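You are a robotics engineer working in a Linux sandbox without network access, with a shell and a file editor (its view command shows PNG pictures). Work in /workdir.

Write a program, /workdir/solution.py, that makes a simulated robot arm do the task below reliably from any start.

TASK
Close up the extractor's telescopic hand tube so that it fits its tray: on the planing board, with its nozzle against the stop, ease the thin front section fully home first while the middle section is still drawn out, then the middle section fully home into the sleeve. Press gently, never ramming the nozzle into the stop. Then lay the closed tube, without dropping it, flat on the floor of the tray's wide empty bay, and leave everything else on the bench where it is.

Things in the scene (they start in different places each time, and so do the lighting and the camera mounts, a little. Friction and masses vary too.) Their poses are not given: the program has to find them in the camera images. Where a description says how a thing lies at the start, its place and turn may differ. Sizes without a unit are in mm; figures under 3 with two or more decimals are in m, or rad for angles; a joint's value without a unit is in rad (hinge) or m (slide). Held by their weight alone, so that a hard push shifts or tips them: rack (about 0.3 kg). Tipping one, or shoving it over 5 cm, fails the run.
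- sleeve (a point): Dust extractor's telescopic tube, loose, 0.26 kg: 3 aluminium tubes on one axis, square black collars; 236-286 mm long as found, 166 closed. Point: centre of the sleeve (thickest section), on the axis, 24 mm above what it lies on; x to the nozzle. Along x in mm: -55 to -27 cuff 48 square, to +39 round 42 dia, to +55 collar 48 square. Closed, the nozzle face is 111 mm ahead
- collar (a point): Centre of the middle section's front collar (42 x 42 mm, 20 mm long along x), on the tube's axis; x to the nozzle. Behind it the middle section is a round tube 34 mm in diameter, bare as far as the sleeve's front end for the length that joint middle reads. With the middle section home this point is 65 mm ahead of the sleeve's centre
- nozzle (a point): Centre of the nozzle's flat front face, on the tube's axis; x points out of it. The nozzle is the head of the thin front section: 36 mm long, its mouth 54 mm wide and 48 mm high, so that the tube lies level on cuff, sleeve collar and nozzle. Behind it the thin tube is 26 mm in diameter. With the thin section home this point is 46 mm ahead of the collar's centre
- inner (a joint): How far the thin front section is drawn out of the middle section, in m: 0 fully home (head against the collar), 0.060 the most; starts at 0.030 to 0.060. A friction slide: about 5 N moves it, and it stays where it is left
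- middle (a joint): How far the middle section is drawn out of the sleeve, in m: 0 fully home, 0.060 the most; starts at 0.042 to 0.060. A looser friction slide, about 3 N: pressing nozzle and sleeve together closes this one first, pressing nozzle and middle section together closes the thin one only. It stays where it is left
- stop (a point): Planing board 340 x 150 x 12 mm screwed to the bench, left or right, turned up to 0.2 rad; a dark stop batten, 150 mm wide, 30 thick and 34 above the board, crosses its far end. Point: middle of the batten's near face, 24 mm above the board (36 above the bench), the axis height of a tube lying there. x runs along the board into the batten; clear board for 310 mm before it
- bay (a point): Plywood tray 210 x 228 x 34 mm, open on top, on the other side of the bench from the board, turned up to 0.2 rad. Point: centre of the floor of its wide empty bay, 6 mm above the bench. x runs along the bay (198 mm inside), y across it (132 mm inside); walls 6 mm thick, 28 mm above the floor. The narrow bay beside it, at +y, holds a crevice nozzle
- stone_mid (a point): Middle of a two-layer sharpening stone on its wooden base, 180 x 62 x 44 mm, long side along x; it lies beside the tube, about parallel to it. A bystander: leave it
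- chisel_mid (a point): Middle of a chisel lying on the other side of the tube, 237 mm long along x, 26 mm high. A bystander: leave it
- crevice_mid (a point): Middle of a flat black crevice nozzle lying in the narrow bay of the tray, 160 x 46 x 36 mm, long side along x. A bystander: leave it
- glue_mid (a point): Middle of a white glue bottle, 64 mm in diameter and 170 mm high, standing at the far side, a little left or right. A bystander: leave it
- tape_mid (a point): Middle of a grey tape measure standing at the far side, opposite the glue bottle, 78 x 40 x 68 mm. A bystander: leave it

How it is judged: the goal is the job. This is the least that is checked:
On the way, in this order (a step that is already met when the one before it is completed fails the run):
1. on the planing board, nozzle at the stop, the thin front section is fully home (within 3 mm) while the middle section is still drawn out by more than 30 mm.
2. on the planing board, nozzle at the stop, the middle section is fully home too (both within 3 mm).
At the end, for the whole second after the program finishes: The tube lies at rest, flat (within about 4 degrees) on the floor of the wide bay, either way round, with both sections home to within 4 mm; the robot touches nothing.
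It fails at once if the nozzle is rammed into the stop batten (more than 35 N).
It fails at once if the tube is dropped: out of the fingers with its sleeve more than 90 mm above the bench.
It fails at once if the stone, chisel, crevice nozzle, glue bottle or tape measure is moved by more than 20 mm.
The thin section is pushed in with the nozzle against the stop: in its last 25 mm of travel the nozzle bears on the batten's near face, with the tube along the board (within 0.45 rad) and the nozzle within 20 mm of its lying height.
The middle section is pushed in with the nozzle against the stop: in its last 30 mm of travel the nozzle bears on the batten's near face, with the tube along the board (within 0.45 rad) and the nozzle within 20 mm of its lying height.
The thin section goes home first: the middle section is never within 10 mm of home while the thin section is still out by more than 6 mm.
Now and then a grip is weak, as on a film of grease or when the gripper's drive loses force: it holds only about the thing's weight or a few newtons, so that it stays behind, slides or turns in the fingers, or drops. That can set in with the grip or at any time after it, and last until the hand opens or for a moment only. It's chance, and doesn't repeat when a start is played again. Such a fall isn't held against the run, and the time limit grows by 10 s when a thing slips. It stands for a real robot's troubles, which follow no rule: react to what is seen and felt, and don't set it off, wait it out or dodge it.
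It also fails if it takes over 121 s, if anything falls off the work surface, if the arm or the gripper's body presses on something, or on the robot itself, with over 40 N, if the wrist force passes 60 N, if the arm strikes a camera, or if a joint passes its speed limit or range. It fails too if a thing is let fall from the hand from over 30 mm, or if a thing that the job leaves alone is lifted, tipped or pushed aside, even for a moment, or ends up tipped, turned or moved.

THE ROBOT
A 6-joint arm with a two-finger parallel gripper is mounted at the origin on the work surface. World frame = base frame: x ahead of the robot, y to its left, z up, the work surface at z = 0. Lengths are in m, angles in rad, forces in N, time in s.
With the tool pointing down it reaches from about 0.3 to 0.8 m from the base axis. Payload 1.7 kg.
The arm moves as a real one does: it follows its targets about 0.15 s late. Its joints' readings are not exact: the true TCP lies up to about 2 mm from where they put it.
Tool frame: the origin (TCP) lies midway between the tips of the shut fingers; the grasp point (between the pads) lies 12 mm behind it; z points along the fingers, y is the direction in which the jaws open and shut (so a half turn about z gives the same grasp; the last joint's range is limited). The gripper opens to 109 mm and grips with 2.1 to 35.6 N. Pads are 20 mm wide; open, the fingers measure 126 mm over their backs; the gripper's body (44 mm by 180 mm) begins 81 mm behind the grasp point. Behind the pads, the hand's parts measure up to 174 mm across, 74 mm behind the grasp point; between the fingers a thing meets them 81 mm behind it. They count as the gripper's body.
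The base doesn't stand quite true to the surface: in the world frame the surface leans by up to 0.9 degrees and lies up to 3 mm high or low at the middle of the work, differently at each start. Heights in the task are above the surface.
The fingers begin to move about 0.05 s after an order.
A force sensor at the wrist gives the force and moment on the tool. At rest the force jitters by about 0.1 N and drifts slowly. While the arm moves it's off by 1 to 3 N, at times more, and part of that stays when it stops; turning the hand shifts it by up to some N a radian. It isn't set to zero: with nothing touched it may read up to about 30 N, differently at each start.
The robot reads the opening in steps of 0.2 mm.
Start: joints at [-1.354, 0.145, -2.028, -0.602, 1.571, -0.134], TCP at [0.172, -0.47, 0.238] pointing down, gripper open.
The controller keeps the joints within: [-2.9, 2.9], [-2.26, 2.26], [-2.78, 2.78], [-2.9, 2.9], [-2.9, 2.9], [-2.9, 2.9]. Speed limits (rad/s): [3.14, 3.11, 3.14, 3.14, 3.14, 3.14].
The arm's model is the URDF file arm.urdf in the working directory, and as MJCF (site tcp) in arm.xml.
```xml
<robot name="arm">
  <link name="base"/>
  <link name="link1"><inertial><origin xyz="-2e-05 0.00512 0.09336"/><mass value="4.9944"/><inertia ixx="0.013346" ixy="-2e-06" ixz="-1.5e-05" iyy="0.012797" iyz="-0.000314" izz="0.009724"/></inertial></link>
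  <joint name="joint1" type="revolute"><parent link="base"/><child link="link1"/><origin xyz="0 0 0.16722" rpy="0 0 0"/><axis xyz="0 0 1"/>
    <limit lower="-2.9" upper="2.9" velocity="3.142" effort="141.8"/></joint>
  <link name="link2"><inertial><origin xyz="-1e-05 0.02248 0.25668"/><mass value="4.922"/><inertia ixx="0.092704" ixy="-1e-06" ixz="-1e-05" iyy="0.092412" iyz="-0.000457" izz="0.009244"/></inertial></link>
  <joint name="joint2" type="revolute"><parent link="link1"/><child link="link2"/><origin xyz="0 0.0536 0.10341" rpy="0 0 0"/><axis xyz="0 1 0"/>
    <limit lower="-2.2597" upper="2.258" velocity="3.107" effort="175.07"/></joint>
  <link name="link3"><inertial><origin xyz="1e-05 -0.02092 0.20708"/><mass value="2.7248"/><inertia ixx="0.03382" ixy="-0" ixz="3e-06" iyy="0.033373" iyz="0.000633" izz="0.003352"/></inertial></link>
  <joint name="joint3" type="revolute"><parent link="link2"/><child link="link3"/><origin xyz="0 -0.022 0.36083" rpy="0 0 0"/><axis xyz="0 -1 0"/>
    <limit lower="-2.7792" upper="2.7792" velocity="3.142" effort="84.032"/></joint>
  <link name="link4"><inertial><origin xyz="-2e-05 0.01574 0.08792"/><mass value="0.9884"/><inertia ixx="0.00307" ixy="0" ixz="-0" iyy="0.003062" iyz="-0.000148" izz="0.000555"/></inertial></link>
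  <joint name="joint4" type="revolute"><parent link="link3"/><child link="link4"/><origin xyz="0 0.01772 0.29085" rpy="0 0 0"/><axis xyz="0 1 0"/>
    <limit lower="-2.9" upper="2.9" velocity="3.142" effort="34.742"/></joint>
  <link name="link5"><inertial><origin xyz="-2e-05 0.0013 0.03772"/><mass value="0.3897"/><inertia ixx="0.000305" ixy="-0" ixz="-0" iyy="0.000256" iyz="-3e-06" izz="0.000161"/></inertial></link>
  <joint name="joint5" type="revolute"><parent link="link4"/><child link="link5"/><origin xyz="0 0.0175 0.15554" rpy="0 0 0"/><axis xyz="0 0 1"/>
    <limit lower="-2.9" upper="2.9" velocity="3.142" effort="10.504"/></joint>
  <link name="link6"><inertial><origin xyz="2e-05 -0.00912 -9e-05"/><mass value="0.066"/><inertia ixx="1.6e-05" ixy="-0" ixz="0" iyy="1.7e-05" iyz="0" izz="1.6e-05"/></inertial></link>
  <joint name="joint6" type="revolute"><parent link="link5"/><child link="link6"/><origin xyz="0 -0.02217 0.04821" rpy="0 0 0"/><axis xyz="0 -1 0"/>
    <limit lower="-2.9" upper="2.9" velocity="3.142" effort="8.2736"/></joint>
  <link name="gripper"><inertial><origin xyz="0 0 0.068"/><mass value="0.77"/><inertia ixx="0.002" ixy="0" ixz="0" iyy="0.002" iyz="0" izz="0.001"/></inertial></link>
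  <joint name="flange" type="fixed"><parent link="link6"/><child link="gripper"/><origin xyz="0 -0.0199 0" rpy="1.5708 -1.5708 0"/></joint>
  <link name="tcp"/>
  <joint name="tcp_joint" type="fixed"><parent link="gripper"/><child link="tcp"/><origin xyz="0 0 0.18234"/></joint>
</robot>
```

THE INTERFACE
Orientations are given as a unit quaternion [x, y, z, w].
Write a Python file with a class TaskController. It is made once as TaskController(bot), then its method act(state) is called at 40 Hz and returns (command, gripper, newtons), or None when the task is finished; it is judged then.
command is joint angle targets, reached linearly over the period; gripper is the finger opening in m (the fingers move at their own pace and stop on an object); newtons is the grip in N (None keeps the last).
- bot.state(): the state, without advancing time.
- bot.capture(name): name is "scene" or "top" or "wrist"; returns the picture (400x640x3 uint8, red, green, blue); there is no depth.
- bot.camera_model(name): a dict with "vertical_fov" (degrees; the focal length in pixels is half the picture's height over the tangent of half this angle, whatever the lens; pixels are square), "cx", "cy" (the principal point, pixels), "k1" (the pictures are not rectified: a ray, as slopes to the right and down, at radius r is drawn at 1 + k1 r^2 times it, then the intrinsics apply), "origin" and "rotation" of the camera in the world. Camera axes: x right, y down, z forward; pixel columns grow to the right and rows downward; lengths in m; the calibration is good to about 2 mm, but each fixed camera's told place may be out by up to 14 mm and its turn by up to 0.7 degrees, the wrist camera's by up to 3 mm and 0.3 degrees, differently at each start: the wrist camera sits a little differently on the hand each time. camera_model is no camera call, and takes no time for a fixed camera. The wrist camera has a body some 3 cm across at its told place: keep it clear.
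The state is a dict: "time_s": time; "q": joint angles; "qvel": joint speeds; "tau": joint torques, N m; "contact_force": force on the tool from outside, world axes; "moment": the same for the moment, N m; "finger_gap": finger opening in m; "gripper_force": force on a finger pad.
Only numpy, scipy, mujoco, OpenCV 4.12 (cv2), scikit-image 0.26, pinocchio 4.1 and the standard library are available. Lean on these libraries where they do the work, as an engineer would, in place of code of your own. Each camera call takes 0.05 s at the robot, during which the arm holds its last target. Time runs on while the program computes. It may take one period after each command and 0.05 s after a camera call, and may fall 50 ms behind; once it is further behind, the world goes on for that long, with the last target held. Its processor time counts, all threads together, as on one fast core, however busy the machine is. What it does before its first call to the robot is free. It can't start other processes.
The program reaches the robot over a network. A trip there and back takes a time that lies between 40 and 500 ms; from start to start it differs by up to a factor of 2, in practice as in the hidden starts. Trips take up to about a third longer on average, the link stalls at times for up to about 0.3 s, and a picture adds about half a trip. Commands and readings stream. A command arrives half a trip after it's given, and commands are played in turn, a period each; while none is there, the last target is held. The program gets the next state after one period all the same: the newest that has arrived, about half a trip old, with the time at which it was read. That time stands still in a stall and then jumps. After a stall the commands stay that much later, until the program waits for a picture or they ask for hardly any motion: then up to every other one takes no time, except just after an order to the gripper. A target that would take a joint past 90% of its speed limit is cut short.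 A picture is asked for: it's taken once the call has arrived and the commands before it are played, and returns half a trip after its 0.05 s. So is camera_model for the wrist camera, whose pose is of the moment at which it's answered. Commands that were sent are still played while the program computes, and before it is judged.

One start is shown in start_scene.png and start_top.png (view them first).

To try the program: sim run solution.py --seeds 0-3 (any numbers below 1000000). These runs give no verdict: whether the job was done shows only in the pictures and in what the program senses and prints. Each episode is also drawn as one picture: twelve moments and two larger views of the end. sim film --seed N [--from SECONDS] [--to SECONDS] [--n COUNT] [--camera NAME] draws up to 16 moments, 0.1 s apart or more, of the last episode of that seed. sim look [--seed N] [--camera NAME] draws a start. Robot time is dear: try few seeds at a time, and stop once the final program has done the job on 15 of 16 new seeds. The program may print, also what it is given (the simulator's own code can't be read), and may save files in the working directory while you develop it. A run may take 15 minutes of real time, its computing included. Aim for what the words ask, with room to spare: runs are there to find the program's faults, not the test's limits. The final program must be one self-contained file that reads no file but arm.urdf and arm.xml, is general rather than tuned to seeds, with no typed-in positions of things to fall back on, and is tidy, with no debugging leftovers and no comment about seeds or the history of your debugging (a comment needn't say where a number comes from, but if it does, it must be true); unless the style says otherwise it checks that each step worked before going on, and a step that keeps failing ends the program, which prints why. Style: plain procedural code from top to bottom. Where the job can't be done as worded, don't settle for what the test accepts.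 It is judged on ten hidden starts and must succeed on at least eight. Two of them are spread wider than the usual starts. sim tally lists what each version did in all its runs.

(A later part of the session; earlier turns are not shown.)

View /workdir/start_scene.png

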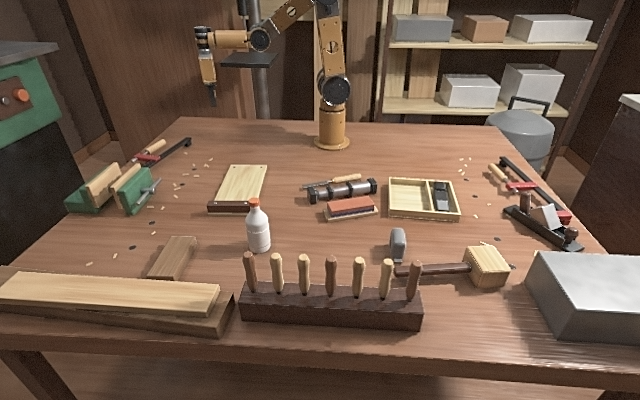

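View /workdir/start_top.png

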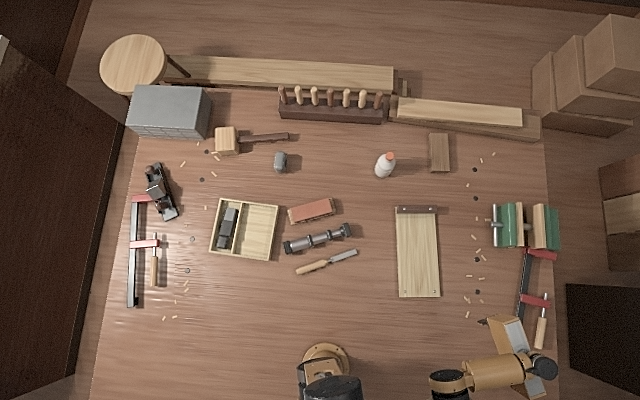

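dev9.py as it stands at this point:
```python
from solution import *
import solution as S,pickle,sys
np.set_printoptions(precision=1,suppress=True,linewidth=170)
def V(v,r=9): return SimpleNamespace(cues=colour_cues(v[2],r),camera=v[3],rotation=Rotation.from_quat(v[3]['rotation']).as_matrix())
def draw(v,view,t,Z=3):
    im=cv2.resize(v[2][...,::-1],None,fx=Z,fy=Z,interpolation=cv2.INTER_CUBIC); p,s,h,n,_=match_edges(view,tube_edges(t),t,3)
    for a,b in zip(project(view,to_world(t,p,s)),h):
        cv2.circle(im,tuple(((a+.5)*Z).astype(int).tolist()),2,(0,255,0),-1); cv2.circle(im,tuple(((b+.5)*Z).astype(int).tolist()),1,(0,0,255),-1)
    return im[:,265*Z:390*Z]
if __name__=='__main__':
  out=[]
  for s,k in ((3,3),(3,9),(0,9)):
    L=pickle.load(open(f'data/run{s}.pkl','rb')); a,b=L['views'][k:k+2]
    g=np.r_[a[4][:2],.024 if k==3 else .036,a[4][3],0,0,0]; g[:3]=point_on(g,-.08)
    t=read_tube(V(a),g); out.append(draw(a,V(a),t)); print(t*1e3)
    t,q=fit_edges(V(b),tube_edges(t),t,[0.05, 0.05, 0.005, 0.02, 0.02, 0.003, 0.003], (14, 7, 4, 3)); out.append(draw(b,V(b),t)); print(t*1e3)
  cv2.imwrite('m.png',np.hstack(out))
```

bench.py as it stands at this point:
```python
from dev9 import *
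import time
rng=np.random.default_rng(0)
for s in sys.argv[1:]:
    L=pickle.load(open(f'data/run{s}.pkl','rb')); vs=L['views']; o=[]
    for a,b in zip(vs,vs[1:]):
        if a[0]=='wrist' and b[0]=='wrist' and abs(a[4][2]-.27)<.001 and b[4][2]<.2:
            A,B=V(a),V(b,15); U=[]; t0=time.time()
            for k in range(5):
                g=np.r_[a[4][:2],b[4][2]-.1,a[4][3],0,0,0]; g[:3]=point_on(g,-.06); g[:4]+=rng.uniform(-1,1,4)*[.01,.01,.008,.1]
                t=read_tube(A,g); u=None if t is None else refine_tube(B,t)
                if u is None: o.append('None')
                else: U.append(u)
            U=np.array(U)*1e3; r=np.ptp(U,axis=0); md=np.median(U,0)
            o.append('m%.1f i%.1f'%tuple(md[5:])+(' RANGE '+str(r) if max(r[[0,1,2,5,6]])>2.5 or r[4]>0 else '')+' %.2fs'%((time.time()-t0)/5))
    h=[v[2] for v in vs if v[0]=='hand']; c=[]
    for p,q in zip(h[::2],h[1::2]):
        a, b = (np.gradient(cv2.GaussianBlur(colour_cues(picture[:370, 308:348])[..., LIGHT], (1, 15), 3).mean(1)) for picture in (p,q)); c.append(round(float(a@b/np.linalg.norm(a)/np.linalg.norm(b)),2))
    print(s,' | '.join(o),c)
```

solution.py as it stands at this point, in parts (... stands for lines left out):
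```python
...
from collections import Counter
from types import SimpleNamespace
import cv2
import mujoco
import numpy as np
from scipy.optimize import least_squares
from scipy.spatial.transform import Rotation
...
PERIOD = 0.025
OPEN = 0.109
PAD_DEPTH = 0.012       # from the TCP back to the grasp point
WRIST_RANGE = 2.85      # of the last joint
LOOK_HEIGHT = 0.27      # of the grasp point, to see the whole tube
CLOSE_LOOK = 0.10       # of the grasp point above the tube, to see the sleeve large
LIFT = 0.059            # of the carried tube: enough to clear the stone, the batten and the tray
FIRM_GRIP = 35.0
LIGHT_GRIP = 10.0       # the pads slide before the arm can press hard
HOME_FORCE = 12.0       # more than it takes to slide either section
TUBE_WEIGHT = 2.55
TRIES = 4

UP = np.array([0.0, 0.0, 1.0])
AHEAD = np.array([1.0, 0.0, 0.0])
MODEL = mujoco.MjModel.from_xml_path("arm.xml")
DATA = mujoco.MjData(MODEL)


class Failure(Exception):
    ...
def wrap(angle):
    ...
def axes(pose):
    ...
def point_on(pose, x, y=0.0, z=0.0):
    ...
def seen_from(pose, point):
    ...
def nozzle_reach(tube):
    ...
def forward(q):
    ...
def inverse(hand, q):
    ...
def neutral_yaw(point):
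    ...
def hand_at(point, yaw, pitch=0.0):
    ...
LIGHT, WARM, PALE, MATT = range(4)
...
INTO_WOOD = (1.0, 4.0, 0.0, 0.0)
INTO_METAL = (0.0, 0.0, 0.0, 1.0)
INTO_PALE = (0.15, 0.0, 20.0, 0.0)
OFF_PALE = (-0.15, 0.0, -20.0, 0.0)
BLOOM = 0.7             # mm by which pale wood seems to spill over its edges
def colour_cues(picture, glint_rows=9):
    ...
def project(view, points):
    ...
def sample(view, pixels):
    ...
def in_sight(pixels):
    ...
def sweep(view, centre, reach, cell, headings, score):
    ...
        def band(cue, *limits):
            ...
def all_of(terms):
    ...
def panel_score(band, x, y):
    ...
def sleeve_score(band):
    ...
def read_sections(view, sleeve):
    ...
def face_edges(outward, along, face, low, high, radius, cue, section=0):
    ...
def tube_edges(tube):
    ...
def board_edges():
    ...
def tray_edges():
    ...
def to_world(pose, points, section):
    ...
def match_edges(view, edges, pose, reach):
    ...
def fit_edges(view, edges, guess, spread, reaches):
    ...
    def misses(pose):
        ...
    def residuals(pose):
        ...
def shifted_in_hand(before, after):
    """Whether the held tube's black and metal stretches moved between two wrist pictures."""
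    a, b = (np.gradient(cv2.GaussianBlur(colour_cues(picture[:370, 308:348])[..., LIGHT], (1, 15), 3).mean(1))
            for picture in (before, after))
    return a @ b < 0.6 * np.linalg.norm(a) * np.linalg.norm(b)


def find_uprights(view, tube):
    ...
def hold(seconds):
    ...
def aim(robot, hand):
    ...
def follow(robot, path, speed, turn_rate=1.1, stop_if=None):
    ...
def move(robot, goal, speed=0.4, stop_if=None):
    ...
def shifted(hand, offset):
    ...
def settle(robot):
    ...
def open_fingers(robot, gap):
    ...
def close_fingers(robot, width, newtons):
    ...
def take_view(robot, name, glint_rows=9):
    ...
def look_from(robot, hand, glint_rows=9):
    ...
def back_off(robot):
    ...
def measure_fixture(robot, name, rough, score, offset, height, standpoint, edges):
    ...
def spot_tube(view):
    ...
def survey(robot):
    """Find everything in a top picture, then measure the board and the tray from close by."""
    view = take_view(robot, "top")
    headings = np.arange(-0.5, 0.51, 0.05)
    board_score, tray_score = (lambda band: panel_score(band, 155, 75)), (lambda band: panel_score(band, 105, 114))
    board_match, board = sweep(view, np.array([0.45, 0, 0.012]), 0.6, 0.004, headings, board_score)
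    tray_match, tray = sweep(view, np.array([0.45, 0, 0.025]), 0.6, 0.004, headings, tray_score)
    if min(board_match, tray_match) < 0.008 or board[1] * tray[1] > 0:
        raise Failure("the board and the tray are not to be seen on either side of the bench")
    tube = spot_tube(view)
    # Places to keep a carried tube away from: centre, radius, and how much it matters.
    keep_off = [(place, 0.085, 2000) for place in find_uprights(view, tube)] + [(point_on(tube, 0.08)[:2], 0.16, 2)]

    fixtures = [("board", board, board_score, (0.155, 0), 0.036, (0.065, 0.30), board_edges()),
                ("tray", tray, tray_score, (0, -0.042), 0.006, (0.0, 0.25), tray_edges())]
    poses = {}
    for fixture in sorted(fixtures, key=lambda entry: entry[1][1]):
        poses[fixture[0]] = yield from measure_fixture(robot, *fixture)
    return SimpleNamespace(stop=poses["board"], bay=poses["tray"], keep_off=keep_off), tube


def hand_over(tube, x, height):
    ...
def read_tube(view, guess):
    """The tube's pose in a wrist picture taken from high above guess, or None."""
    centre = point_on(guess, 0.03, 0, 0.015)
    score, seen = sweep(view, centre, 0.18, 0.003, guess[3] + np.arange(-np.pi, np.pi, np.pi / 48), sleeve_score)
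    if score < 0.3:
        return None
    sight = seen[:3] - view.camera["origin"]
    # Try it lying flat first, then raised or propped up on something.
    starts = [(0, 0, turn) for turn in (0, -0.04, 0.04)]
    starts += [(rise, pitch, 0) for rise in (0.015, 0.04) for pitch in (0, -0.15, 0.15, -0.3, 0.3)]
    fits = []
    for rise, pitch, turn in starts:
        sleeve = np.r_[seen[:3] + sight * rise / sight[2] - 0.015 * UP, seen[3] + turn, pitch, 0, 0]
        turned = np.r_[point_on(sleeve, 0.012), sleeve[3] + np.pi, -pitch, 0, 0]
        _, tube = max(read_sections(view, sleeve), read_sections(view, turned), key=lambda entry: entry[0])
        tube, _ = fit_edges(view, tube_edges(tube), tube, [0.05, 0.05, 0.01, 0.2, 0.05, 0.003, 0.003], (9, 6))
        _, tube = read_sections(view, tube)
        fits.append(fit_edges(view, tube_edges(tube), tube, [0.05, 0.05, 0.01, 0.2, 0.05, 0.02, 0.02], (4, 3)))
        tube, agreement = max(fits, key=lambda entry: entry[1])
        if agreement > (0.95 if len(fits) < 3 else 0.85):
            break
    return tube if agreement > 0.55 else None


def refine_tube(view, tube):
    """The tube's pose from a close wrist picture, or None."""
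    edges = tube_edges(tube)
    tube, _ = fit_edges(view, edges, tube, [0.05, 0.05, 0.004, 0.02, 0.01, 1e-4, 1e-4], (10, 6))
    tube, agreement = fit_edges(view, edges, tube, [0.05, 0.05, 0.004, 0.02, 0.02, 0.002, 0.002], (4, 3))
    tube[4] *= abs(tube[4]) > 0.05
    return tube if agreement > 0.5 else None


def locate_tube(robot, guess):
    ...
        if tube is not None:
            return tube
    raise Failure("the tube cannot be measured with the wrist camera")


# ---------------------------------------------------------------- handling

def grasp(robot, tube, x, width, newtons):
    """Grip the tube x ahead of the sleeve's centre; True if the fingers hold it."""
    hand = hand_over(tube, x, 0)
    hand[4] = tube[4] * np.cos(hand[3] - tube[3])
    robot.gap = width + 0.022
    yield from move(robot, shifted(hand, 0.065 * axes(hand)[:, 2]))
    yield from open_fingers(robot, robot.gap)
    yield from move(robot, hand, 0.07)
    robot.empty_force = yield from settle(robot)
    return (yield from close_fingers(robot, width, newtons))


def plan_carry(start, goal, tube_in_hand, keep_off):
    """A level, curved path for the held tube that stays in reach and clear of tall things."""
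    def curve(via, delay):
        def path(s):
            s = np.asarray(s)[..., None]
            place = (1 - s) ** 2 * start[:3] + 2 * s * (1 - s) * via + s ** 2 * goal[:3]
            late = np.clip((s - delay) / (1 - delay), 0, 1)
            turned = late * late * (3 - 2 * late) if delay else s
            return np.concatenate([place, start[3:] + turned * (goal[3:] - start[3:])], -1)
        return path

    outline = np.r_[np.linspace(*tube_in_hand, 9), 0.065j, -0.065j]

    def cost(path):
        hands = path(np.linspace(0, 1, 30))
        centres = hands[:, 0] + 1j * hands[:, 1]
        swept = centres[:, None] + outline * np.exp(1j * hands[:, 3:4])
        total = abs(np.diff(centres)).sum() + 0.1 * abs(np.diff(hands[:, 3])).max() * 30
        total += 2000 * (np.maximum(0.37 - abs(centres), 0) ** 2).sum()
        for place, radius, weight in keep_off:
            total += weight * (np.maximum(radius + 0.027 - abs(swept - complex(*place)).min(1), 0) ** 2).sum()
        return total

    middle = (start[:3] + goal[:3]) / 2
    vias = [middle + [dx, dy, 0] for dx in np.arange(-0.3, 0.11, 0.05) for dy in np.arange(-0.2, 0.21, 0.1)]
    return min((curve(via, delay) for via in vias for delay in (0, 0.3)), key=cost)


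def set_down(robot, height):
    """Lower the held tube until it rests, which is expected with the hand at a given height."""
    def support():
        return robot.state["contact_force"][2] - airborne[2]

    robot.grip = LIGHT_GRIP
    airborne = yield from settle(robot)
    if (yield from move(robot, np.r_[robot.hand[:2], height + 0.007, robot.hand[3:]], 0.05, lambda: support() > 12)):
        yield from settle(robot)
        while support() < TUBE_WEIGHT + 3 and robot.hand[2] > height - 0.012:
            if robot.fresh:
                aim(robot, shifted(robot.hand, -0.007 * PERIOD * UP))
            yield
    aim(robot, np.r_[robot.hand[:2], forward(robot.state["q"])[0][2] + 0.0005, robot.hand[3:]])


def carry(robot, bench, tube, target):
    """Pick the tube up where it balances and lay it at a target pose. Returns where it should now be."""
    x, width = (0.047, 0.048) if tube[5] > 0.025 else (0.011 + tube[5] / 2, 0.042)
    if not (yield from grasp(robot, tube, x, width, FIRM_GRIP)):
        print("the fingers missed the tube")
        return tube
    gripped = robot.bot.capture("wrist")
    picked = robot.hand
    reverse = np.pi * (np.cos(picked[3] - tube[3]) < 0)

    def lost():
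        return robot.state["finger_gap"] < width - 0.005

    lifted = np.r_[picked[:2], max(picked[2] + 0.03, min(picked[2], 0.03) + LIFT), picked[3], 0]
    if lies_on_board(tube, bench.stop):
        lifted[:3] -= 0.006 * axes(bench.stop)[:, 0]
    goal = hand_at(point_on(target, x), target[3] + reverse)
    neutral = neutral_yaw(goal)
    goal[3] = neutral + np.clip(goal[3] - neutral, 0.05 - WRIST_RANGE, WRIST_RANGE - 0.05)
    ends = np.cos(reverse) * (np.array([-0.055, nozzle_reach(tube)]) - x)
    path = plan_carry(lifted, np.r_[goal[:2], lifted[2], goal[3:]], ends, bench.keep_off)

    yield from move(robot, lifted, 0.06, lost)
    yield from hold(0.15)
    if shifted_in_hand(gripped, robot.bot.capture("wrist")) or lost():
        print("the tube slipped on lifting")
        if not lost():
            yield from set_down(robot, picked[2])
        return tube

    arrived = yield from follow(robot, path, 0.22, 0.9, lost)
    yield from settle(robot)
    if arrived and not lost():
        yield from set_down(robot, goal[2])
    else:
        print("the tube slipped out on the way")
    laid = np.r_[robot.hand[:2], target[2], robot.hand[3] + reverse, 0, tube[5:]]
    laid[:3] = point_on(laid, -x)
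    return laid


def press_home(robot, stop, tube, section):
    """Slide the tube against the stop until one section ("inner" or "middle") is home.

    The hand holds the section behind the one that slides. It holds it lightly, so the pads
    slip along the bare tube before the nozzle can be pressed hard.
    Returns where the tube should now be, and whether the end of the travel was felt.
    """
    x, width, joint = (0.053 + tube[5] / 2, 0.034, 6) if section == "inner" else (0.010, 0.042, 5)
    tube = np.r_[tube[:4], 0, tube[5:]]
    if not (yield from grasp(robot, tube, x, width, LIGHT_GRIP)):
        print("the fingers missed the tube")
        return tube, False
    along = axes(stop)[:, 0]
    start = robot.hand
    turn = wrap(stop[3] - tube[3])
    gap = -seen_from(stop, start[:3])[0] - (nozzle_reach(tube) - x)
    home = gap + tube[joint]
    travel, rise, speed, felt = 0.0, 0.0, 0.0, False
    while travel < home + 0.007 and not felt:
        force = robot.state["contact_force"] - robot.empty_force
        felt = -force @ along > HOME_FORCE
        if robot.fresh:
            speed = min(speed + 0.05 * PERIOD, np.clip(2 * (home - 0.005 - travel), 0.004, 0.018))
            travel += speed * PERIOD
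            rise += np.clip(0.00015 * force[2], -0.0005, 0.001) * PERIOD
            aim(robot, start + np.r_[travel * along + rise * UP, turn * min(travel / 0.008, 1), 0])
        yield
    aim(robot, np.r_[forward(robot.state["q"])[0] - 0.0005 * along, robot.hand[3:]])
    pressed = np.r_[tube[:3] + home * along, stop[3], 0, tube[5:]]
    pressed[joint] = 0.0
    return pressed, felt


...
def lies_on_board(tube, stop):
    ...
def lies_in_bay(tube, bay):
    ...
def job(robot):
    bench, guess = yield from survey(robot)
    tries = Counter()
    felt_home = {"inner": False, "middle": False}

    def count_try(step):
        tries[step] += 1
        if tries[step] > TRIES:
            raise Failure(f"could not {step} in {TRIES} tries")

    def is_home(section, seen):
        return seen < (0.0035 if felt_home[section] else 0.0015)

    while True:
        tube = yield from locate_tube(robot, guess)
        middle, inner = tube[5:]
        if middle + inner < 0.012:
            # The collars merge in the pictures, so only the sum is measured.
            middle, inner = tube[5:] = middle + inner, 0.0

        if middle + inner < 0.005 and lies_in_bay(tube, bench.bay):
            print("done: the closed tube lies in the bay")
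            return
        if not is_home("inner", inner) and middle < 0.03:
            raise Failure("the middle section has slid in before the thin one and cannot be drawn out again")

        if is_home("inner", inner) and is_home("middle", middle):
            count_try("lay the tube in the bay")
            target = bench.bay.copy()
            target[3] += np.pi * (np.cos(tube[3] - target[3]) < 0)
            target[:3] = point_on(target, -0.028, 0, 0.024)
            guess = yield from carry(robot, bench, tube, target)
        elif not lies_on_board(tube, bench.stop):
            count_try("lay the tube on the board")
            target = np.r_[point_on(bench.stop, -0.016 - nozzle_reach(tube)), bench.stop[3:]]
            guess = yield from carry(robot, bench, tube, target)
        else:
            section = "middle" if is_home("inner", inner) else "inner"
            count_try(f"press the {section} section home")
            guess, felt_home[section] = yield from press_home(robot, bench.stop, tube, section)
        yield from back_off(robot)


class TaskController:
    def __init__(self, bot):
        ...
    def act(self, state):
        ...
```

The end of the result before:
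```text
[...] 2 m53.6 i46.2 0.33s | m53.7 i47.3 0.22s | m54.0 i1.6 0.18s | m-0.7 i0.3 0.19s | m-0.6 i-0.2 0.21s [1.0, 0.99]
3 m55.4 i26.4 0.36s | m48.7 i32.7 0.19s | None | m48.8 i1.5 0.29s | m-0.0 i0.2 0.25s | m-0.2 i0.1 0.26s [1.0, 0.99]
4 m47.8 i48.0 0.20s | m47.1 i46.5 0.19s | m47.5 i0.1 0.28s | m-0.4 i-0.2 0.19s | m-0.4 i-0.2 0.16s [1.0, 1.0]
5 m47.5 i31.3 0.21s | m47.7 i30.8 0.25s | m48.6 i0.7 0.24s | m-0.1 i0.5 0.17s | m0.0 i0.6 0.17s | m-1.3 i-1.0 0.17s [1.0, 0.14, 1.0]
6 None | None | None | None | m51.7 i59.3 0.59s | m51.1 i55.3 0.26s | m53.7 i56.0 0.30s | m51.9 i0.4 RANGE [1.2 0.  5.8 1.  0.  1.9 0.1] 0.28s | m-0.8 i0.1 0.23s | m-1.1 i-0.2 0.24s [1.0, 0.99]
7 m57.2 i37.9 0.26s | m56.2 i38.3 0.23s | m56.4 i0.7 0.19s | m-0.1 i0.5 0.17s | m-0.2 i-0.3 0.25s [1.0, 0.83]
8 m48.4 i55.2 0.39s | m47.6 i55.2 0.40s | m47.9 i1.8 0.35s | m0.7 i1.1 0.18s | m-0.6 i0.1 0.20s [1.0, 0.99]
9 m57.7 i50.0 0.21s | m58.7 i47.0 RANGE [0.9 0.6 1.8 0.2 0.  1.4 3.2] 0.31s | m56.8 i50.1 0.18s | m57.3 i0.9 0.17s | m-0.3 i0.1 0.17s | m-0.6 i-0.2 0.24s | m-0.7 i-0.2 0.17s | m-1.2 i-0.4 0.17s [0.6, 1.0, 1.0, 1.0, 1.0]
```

```bash
cd /workdir; cat > dev12.py <<'E'
from dev9 import *
fe=S.fit_edges; rs=S.read_sections
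def f2(*a):
    p,q=fe(*a); print('    fit',p*1e3,round(q,2)); return p,q
def r2(*a):
    q,p=rs(*a); print('    sec',p*1e3,round(q)); return q,p
S.fit_edges=f2; S.read_sections=r2
rng=np.random.default_rng(1)
for s,k in ((6,3),(3,3)):
    L=pickle.load(open(f'data/run{s}.pkl','rb')); a,b=L['views'][k:k+2]; print(s,a[4],b[4])
    g=np.r_[a[4][:2],b[4][2]-.1,a[4][3],0,0,0]; g[:3]=point_on(g,-.06)
    print(sweep(V(a),point_on(g, 0.03, 0, 0.015),.18,.003,g[3] + np.arange(-np.pi, np.pi, np.pi / 48), sleeve_score))
    t=read_tube(V(a),g); print(refine_tube(V(b,15),t))
E
python3 dev12.py | cut -c1-120 | head -120
```

```text
6 [0.6 0.  0.3 2.4 0. ] [ 0.6  0.   0.1 -0.8  0. ]
(np.float32(1.6542897), array([ 0.6,  0.1,  0. , -0.8,  0. ,  0. ,  0. ]))
    sec [ 547.2   57.4   32.7 -783.2    0.    50.    56. ] 703
    sec [ 562.8   41.9   32.7 2358.4    0.     0.     0. ] 252
    fit [ 548.4   58.9   34.  -779.2   24.7   51.    54.8] 0.53
    sec [ 548.4   58.9   34.  -779.2   24.7   52.    62. ] 744
    fit [ 548.3   58.9   34.8 -775.2   26.5   50.7   67.2] 0.49
    sec [ 547.4   57.5   32.7 -823.2    0.    50.    56. ] 703
    sec [ 565.    38.4   32.7 2318.4    0.     0.     0. ] 245
    fit [ 547.4   57.8   34.6 -801.6   26.8   50.8   54.8] 0.43
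    sec [ 546.    59.3   34.6 -801.6   26.8   54.    62. ] 763
    fit [ 547.1   57.5   35.8 -810.5   23.2   50.2   66.8] 0.4
    sec [ 547.1   57.3   32.7 -743.2    0.    50.    56. ] 701
    sec [ 563.3   42.4   32.7 2398.4    0.     0.     0. ] 258
    fit [ 545.    55.6   34.9 -757.4   31.3   51.    55.1] 0.43
    sec [ 545.    55.6   34.9 -757.4   31.3   52.    62. ] 753
    fit [ 543.9   54.6   35.2 -779.9   33.9   50.8   67.8] 0.49
    sec [ 546.8   57.3   47.7 -783.2    0.    44.    62. ] 705
    sec [ 565.2   38.9   47.7 2358.4    0.     0.     0. ] 238
    fit [ 548.8   58.1   37.4 -781.6  -34.6   47.3   63.2] 0.44
    sec [ 547.4   59.5   37.3 -781.6  -34.6   48.    62. ] 715
    fit [ 546.5   60.9   35.3 -778.3  -24.    51.8   64.3] 0.46
    sec [ 546.8   57.2   47.1 -783.2 -150.    44.    54. ] 672
    sec [ 565.1   39.1   50.9 2358.4  150.     0.     0. ] 250
    fit [ 546.    53.8   43.  -760.6 -194.7   42.9   55.2] 0.44
    sec [ 546.    53.8   43.  -760.6 -194.7   44.    52. ] 659
    fit [ 546.2   53.    41.7 -765.7 -212.3   42.2   55.2] 0.44
    sec [ 546.8   57.2   48.2 -783.2  150.    54.    62. ] 729
    sec [ 565.1   39.1   44.4 2358.4 -150.     0.     0. ] 257
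    fit [ 543.4   55.3   40.4 -772.   150.6   56.2   63.9] 0.59
    sec [ 542.    56.7   40.7 -772.   150.6   60.    62. ] 765
    fit [ 542.3   55.    40.2 -765.8  159.2   58.8   63.5] 0.54
    sec [ 548.3   55.8   47.1 -783.2 -300.    42.    50. ] 648
    sec [ 560.5   43.7   52.4 2358.4  300.     0.    14. ] 300
    fit [ 550.    55.8   45.9 -805.8 -303.8   41.    51.5] 0.49
    sec [ 550.    55.8   45.9 -805.8 -303.8   42.    50. ] 639
    fit [ 550.1   55.6   47.1 -805.5 -299.4   40.1   51.9] 0.49
    sec [ 546.9   57.1   48.8 -783.2  300.    62.    62. ] 734
    sec [ 564.5   39.6   41.1 2358.4 -300.     0.     0. ] 266
    fit [ 544.1   55.5   35.2 -764.9  249.6   62.8   61.6] 0.66
    sec [ 545.5   54.2   34.7 -764.9  249.6   62.    62. ] 729
    fit [ 543.9   55.2   34.2 -763.2  238.    63.2   59.5] 0.66
    sec [ 548.9   54.3   72.7 -783.2    0.    32.    58. ] 615
    sec [ 564.5   38.7   72.7 2358.4    0.     0.     0. ] 223
    fit [ 549.7   52.1   72.2 -775.8    3.7   31.7   59.1] 0.53
    sec [ 548.3   53.5   72.2 -775.8    3.7   32.    58. ] 621
    fit [ 549.4   52.3   71.2 -776.5    4.7   32.1   59.6] 0.54
    sec [ 548.9   54.3   72.7 -783.2 -150.    32.    50. ] 580
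    sec [ 564.3   38.9   75.9 2358.4  150.     0.     0. ] 219
    fit [ 550.3   51.4   70.9 -778.7 -126.3   29.8   53. ] 0.46
    sec [ 547.5   54.2   70.4 -778.7 -126.3   34.    50. ] 592
    fit [ 547.7   53.6   70.2 -776.5 -118.3   32.8   54.1] 0.47
    sec [ 547.5   55.7   72.9 -783.2  150.    42.    62. ] 684
    sec [ 564.3   38.9   69.4 2358.4 -150.     0.     0. ] 229
    fit [ 548.3   54.3   67.3 -761.5  178.5   41.8   60.4] 0.54
    sec [ 546.8   55.7   67.7 -761.5  178.5   46.    62. ] 706
    fit [ 548.4   54.3   69.8 -761.4  164.1   44.5   53.5] 0.6
    sec [ 548.9   54.3   72.7 -783.2 -300.    32.    46. ] 569
    sec [ 563.8   39.4   79.2 2358.4  300.     0.     0. ] 235
    fit [ 547.    54.2   64.4 -773.9 -334.7   35.8   48.4] 0.41
    sec [ 547.    54.2   64.4 -773.9 -334.7   38.    44. ] 597
    fit [ 546.9   54.1   63.6 -766.5 -338.8   36.3   48.5] 0.46
    sec [ 547.6   55.6   73.2 -783.2  300.    62.    62. ] 721
    sec [ 563.8   39.4   66.1 2358.4 -300.     0.     0. ] 237
    fit [ 548.3   53.6   62.3 -770.8  295.    66.6   61.6] 0.53
    sec [ 547.    54.9   62.9 -770.8  295.    62.    62. ] 728
    fit [ 547.2   54.6   64.9 -770.7  339.8   71.4   68.2] 0.62
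    fit [ 544.    59.9   30.5 -764.6  237.3   63.2   59.5] 0.44
    fit [ 544.3   60.1   30.2 -765.8  233.4   63.2   59.5] 0.44
None
3 [ 0.5 -0.   0.3 -1.7  0. ] [ 0.5  0.   0.1 -1.7  0. ]
(np.float32(1.6251693), array([ 0.5,  0.1,  0. , -1.7,  0. ,  0. ,  0. ]))
    sec [  467.1    76.5    23.5 -1676.1     0.     52.     28. ] 673
    sec [ 466.    66.6   23.5 1465.4    0.     0.    24. ] 326
    fit [  470.4    78.     23.8 -1718.6   -19.6    49.5    31.6] 1.0
    sec [  470.4    78.     23.8 -1718.6   -19.6    56.     26. ] 682
    fit [  470.6    78.6    22.5 -1719.    -19.3    55.5    26.4] 0.94
    sec [  467.2    76.5    23.5 -1716.1     0.     52.     28. ] 671
    sec [ 465.7   66.6   23.5 1425.4    0.     0.    24. ] 326
    fit [  470.4    77.9    23.9 -1718.7   -19.9    49.5    31.5] 1.0
    sec [  470.4    77.9    23.9 -1718.7   -19.9    56.     26. ] 682
    fit [  470.6    78.6    22.6 -1719.    -19.3    55.5    26.4] 0.94
    sec [  467.     76.5    23.5 -1636.1     0.     54.     24. ] 599
    sec [ 466.4   66.6   23.5 1505.4    0.     0.    24. ] 328
    fit [  470.4    77.9    23.9 -1718.5   -23.9    49.9    31.1] 1.0
    sec [  470.4    77.9    23.9 -1718.5   -23.9    56.     26. ] 682
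    fit [  470.6    78.6    22.6 -1719.    -20.4    55.5    26.4] 0.94
    fit [  469.     79.9    19.9 -1717.7   -15.8    55.5    26.4] 0.76
    fit [  469.1    80.2    19.6 -1720.1   -16.9    55.4    26.4] 0.76
[ 0.5  0.1  0.  -1.7 -0.   0.1  0. ]
```

```bash
cd /workdir; python3 - <<'E'
s=open('solution.py').read()
def rep(a,b):
    global s
    assert a in s,a
    s=s.replace(a,b)
def between(a,b,new):
    global s
    i=s.index(a); j=s.index(b,i); s=s[:i]+new+s[j:]
between("    fits = []\n    for rise","def refine_tube",'''    fits = []
    for rise, pitch, turn in starts:
        sleeve = np.r_[seen[:3] + sight * rise / sight[2] - 0.015 * UP, seen[3] + turn, pitch, 0, 0]
        readings = [read_sections(view, sleeve)]
        # The sleeve alone, and the drawn-out tube as a whole, look much alike from either end.
        for x in (0.012, nozzle_reach(readings[0][1]) - 0.055):
            readings.append(read_sections(view, np.r_[point_on(sleeve, x), sleeve[3] + np.pi, -pitch, 0, 0]))
        best = max(match for match, _ in readings)
        fits += [fit_edges(view, tube_edges(tube), tube, [0.05, 0.05, 0.01, 0.2, 0.05, 0.01, 0.01], (9, 5, 3))
                 for match, tube in readings if match >= best - 0.2 * abs(best)]
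        tube, agreement = max(fits, key=lambda entry: entry[1])
        if agreement > (0.95 if turn < 0.04 and not rise else 0.85):
            break
    return tube if agreement > 0.6 else None


''')
rep("a @ b < 0.6 *","a @ b < 0.75 *")
rep("return tube if agreement > 0.5 else None","return tube if agreement > 0.6 else None")

between("def grasp(","def plan_carry",'''def creep_down(robot, depth, speed, blocked):
    """Go slowly along the fingers; if blocked() stops it, take the pressure off and return False."""
    down = -axes(robot.hand)[:, 2]
    while depth > 0:
        if blocked():
            aim(robot, np.r_[forward(robot.state["q"])[0] - 0.0005 * down, robot.hand[3:]])
            return False
        if robot.fresh:
            depth -= speed * PERIOD
            aim(robot, shifted(robot.hand, speed * PERIOD * down))
        yield
    return True


def grasp(robot, tube, x, width, newtons, wary=False):
    """Grip the tube x ahead of the sleeve's centre; True if the fingers hold it.

    If wary, the fingers feel their way down, since something may lie right beside the tube.
    """
    hand = hand_over(tube, x, 0)
    hand[4] = tube[4] * np.cos(hand[3] - tube[3])
    back = axes(hand)[:, 2]
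    robot.gap = width + 0.022
    yield from move(robot, shifted(hand, 0.065 * back))
    yield from open_fingers(robot, robot.gap)
    if wary:
        depth = np.clip(0.064 - hand[2], 0.01, 0.04)
        yield from move(robot, shifted(hand, depth * back), 0.07)
        free = yield from settle(robot)
        if not (yield from creep_down(robot, depth, 0.008, lambda: (robot.state["contact_force"] - free) @ back > 4)):
            yield from move(robot, shifted(robot.hand, 0.003 * back))
            if (robot.hand - hand)[:3] @ back > (0.027 if width == SQUARE else 0.008):
                return False
    else:
        yield from move(robot, hand, 0.07)
    robot.empty_force = yield from settle(robot)
    return (yield from close_fingers(robot, width, newtons))


''')
between("def set_down(","def press_home",'''def set_down(robot, height):
    """Lower the held tube until it rests, which is expected with the hand at a given height."""
    def resting():
        return robot.state["contact_force"][2] - airborne[2] > TUBE_WEIGHT + 3.5

    robot.grip = LIGHT_GRIP
    airborne = yield from settle(robot)
    yield from move(robot, np.r_[robot.hand[:2], height + 0.006, robot.hand[3:]], 0.05, resting)
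    yield from creep_down(robot, robot.hand[2] - height + 0.012, 0.007, resting)


def carry(robot, bench, tube, target):
    """Pick the tube up and lay it at a target pose. Returns where it should now be."""
    at_start = np.linalg.norm(tube[:2] - bench.tube_start[:2]) < 0.03 and abs(np.sin(tube[3] - bench.tube_start[3])) < 0.2
    on_board = lies_on_board(tube, bench.stop)
    wary = not (at_start or on_board)
    # The best hold is where the tube balances; the others are for when that one is blocked.
    holds = [(0.047, SQUARE), (-0.041, SQUARE), (0.065 + tube[5], SLEEVE)]
    if tube[5] < 0.025 and not wary:
        holds = [(0.018, SLEEVE)]
    for x, width in holds:
        if (yield from grasp(robot, tube, x, width, FIRM_GRIP, wary)):
            break
        print("the fingers did not get hold of the tube")
        if robot.gap == 0:
            return tube
        yield from back_off(robot)
    else:
        return tube
    gripped = robot.bot.capture("wrist")
    picked = robot.hand
    above_axis = seen_from(tube, picked[:3])[2]
    reverse = np.pi * (np.cos(picked[3] - tube[3]) < 0)

    def lost():
        return robot.state["finger_gap"] < width - 0.005

    lifted = np.r_[picked[:2], max(picked[2] + 0.03, min(picked[2], 0.03 + above_axis) + LIFT), picked[3], 0]
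    if on_board:
        lifted[:3] -= 0.006 * axes(bench.stop)[:, 0]
    goal = hand_at(point_on(target, x, 0, above_axis), target[3] + reverse)
    # If the wrist cannot turn all the way, the tube is laid askew and carried once more.
    neutral = neutral_yaw(goal)
    goal[3] = neutral + np.clip(goal[3] - neutral, 0.05 - WRIST_RANGE, WRIST_RANGE - 0.05)
    ends = np.cos(reverse) * (np.array([-0.055, nozzle_reach(tube)]) - x)
    path = plan_carry(lifted, np.r_[goal[:2], lifted[2], goal[3:]], ends, bench.keep_off)

    yield from move(robot, lifted, 0.06, lost)
    yield from hold(0.15)
    if shifted_in_hand(gripped, robot.bot.capture("wrist")) or lost():
        print("the tube slipped on lifting")
        yield from settle(robot)
        if not lost():
            yield from move(robot, np.r_[picked[:2], robot.hand[2:]])
            yield from set_down(robot, picked[2])
        return tube

    arrived = yield from follow(robot, path, 0.22, 0.9, lost)
    fell_at = forward(robot.state["q"])[0]
    yield from settle(robot)
    if arrived and not lost():
        yield from set_down(robot, goal[2])
        laid = np.r_[goal[:2], target[2], goal[3] + reverse, 0, tube[5:]]
    else:
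        print("the tube slipped out on the way")
        laid = np.r_[fell_at[:2], 0.026, robot.hand[3] + reverse, 0, tube[5:]]
    laid[:3] = point_on(laid, -x)
    return laid


''')
rep("(0.053 + tube[5] / 2, 0.034, 6) if section == \"inner\" else (0.010, 0.042, 5)","(0.053 + tube[5] / 2, MIDDLE, 6) if section == \"inner\" else (0.008, SLEEVE, 5)")
rep('''print("the fingers missed the tube")''','''print("the fingers did not get hold of the tube")''')
rep("TUBE_WEIGHT = 2.55\n","TUBE_WEIGHT = 2.55\nSQUARE, SLEEVE, MIDDLE = 0.048, 0.042, 0.034    # widths of the tube where it is gripped\n")
rep("keep_off=keep_off), tube","keep_off=keep_off, tube_start=tube)")
rep("    bench, guess = yield from survey(robot)\n","    bench = yield from survey(robot)\n    guess = bench.tube_start\n")
rep("np.maximum(0.37 - abs(centres), 0)","np.maximum(0.39 - abs(centres), 0)")
rep("if middle + inner < 0.005 and lies_in_bay","if middle + inner < 0.007 and lies_in_bay")
open('solution.py','w').write(s)
E
export OMP_NUM_THREADS=1 OPENBLAS_NUM_THREADS=1; (python3 bench.py 0 1 2 & python3 bench.py 3 4 5 & python3 bench.py 6 7 & python3 bench.py 8 9; wait) | sort
```

```text
0 m57.5 i54.5 0.45s | m57.0 i54.3 0.50s | m57.3 i1.0 0.40s | m0.6 i0.7 0.29s | m-0.2 i-0.1 0.31s [1.0, 1.0]
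1 m49.0 i38.4 0.40s | m48.7 i37.6 0.37s | m48.8 i-1.8 0.38s | m0.1 i0.2 0.25s | m-2.3 i-2.2 0.32s [1.0, 1.0]
2 m53.6 i46.3 0.39s | m53.7 i47.3 0.39s | m53.9 i-0.7 0.32s | m-0.6 i-0.4 0.31s | m-0.4 i-0.3 0.32s [1.0, 0.99]
3 m48.8 i32.0 0.31s | m48.6 i32.9 0.31s | m48.8 i1.5 0.43s | m0.1 i0.1 0.26s | m-0.1 i-0.1 0.29s [1.0, 0.99]
4 m47.7 i47.8 0.42s | m47.0 i46.4 0.46s | m47.5 i0.1 0.42s | m-0.3 i-0.3 0.31s | m-0.3 i-0.3 0.31s [1.0, 1.0]
5 m47.5 i31.3 0.38s | m47.7 i30.8 0.38s | m48.6 i0.7 0.47s | m0.1 i0.3 0.30s | m0.3 i0.4 0.28s | m-1.1 i-1.1 0.35s [1.0, 0.14, 1.0]
6 m52.8 i55.6 RANGE [   0.3    0.3    0.6 6283.3    0.     1.3    5.4] 0.31s | m53.0 i55.4 RANGE [   0.2    0.2    0.5 6283.4    0.     1.9    4.5] 0.55s | m52.5 i58.2 0.37s | m51.9 i0.3 RANGE [1.4 0.  6.  1.  0.  2.1 0.1] 0.55s | m-0.5 i-0.3 0.35s | m-0.7 i-0.5 0.31s [1.0, 0.99]
7 m57.1 i37.8 0.35s | m56.3 i38.5 0.48s | m56.3 i0.7 0.51s | m0.3 i0.3 0.41s | m-0.2 i-0.3 0.36s [1.0, 0.83]
8 m48.4 i55.1 0.27s | m47.6 i55.2 0.31s | m47.8 i2.0 0.31s | m0.9 i0.9 0.30s | m-0.4 i-0.2 0.33s [1.0, 0.99]
9 m57.4 i50.0 0.40s | m56.2 i49.9 0.49s | m56.9 i50.2 0.39s | m57.4 i0.9 0.40s | m-0.3 i-0.1 0.33s | m-0.6 i-0.4 0.38s | m-0.5 i-0.4 0.34s | m-0.9 i-0.7 0.31s [0.6, 1.0, 1.0, 1.0, 1.0]
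```

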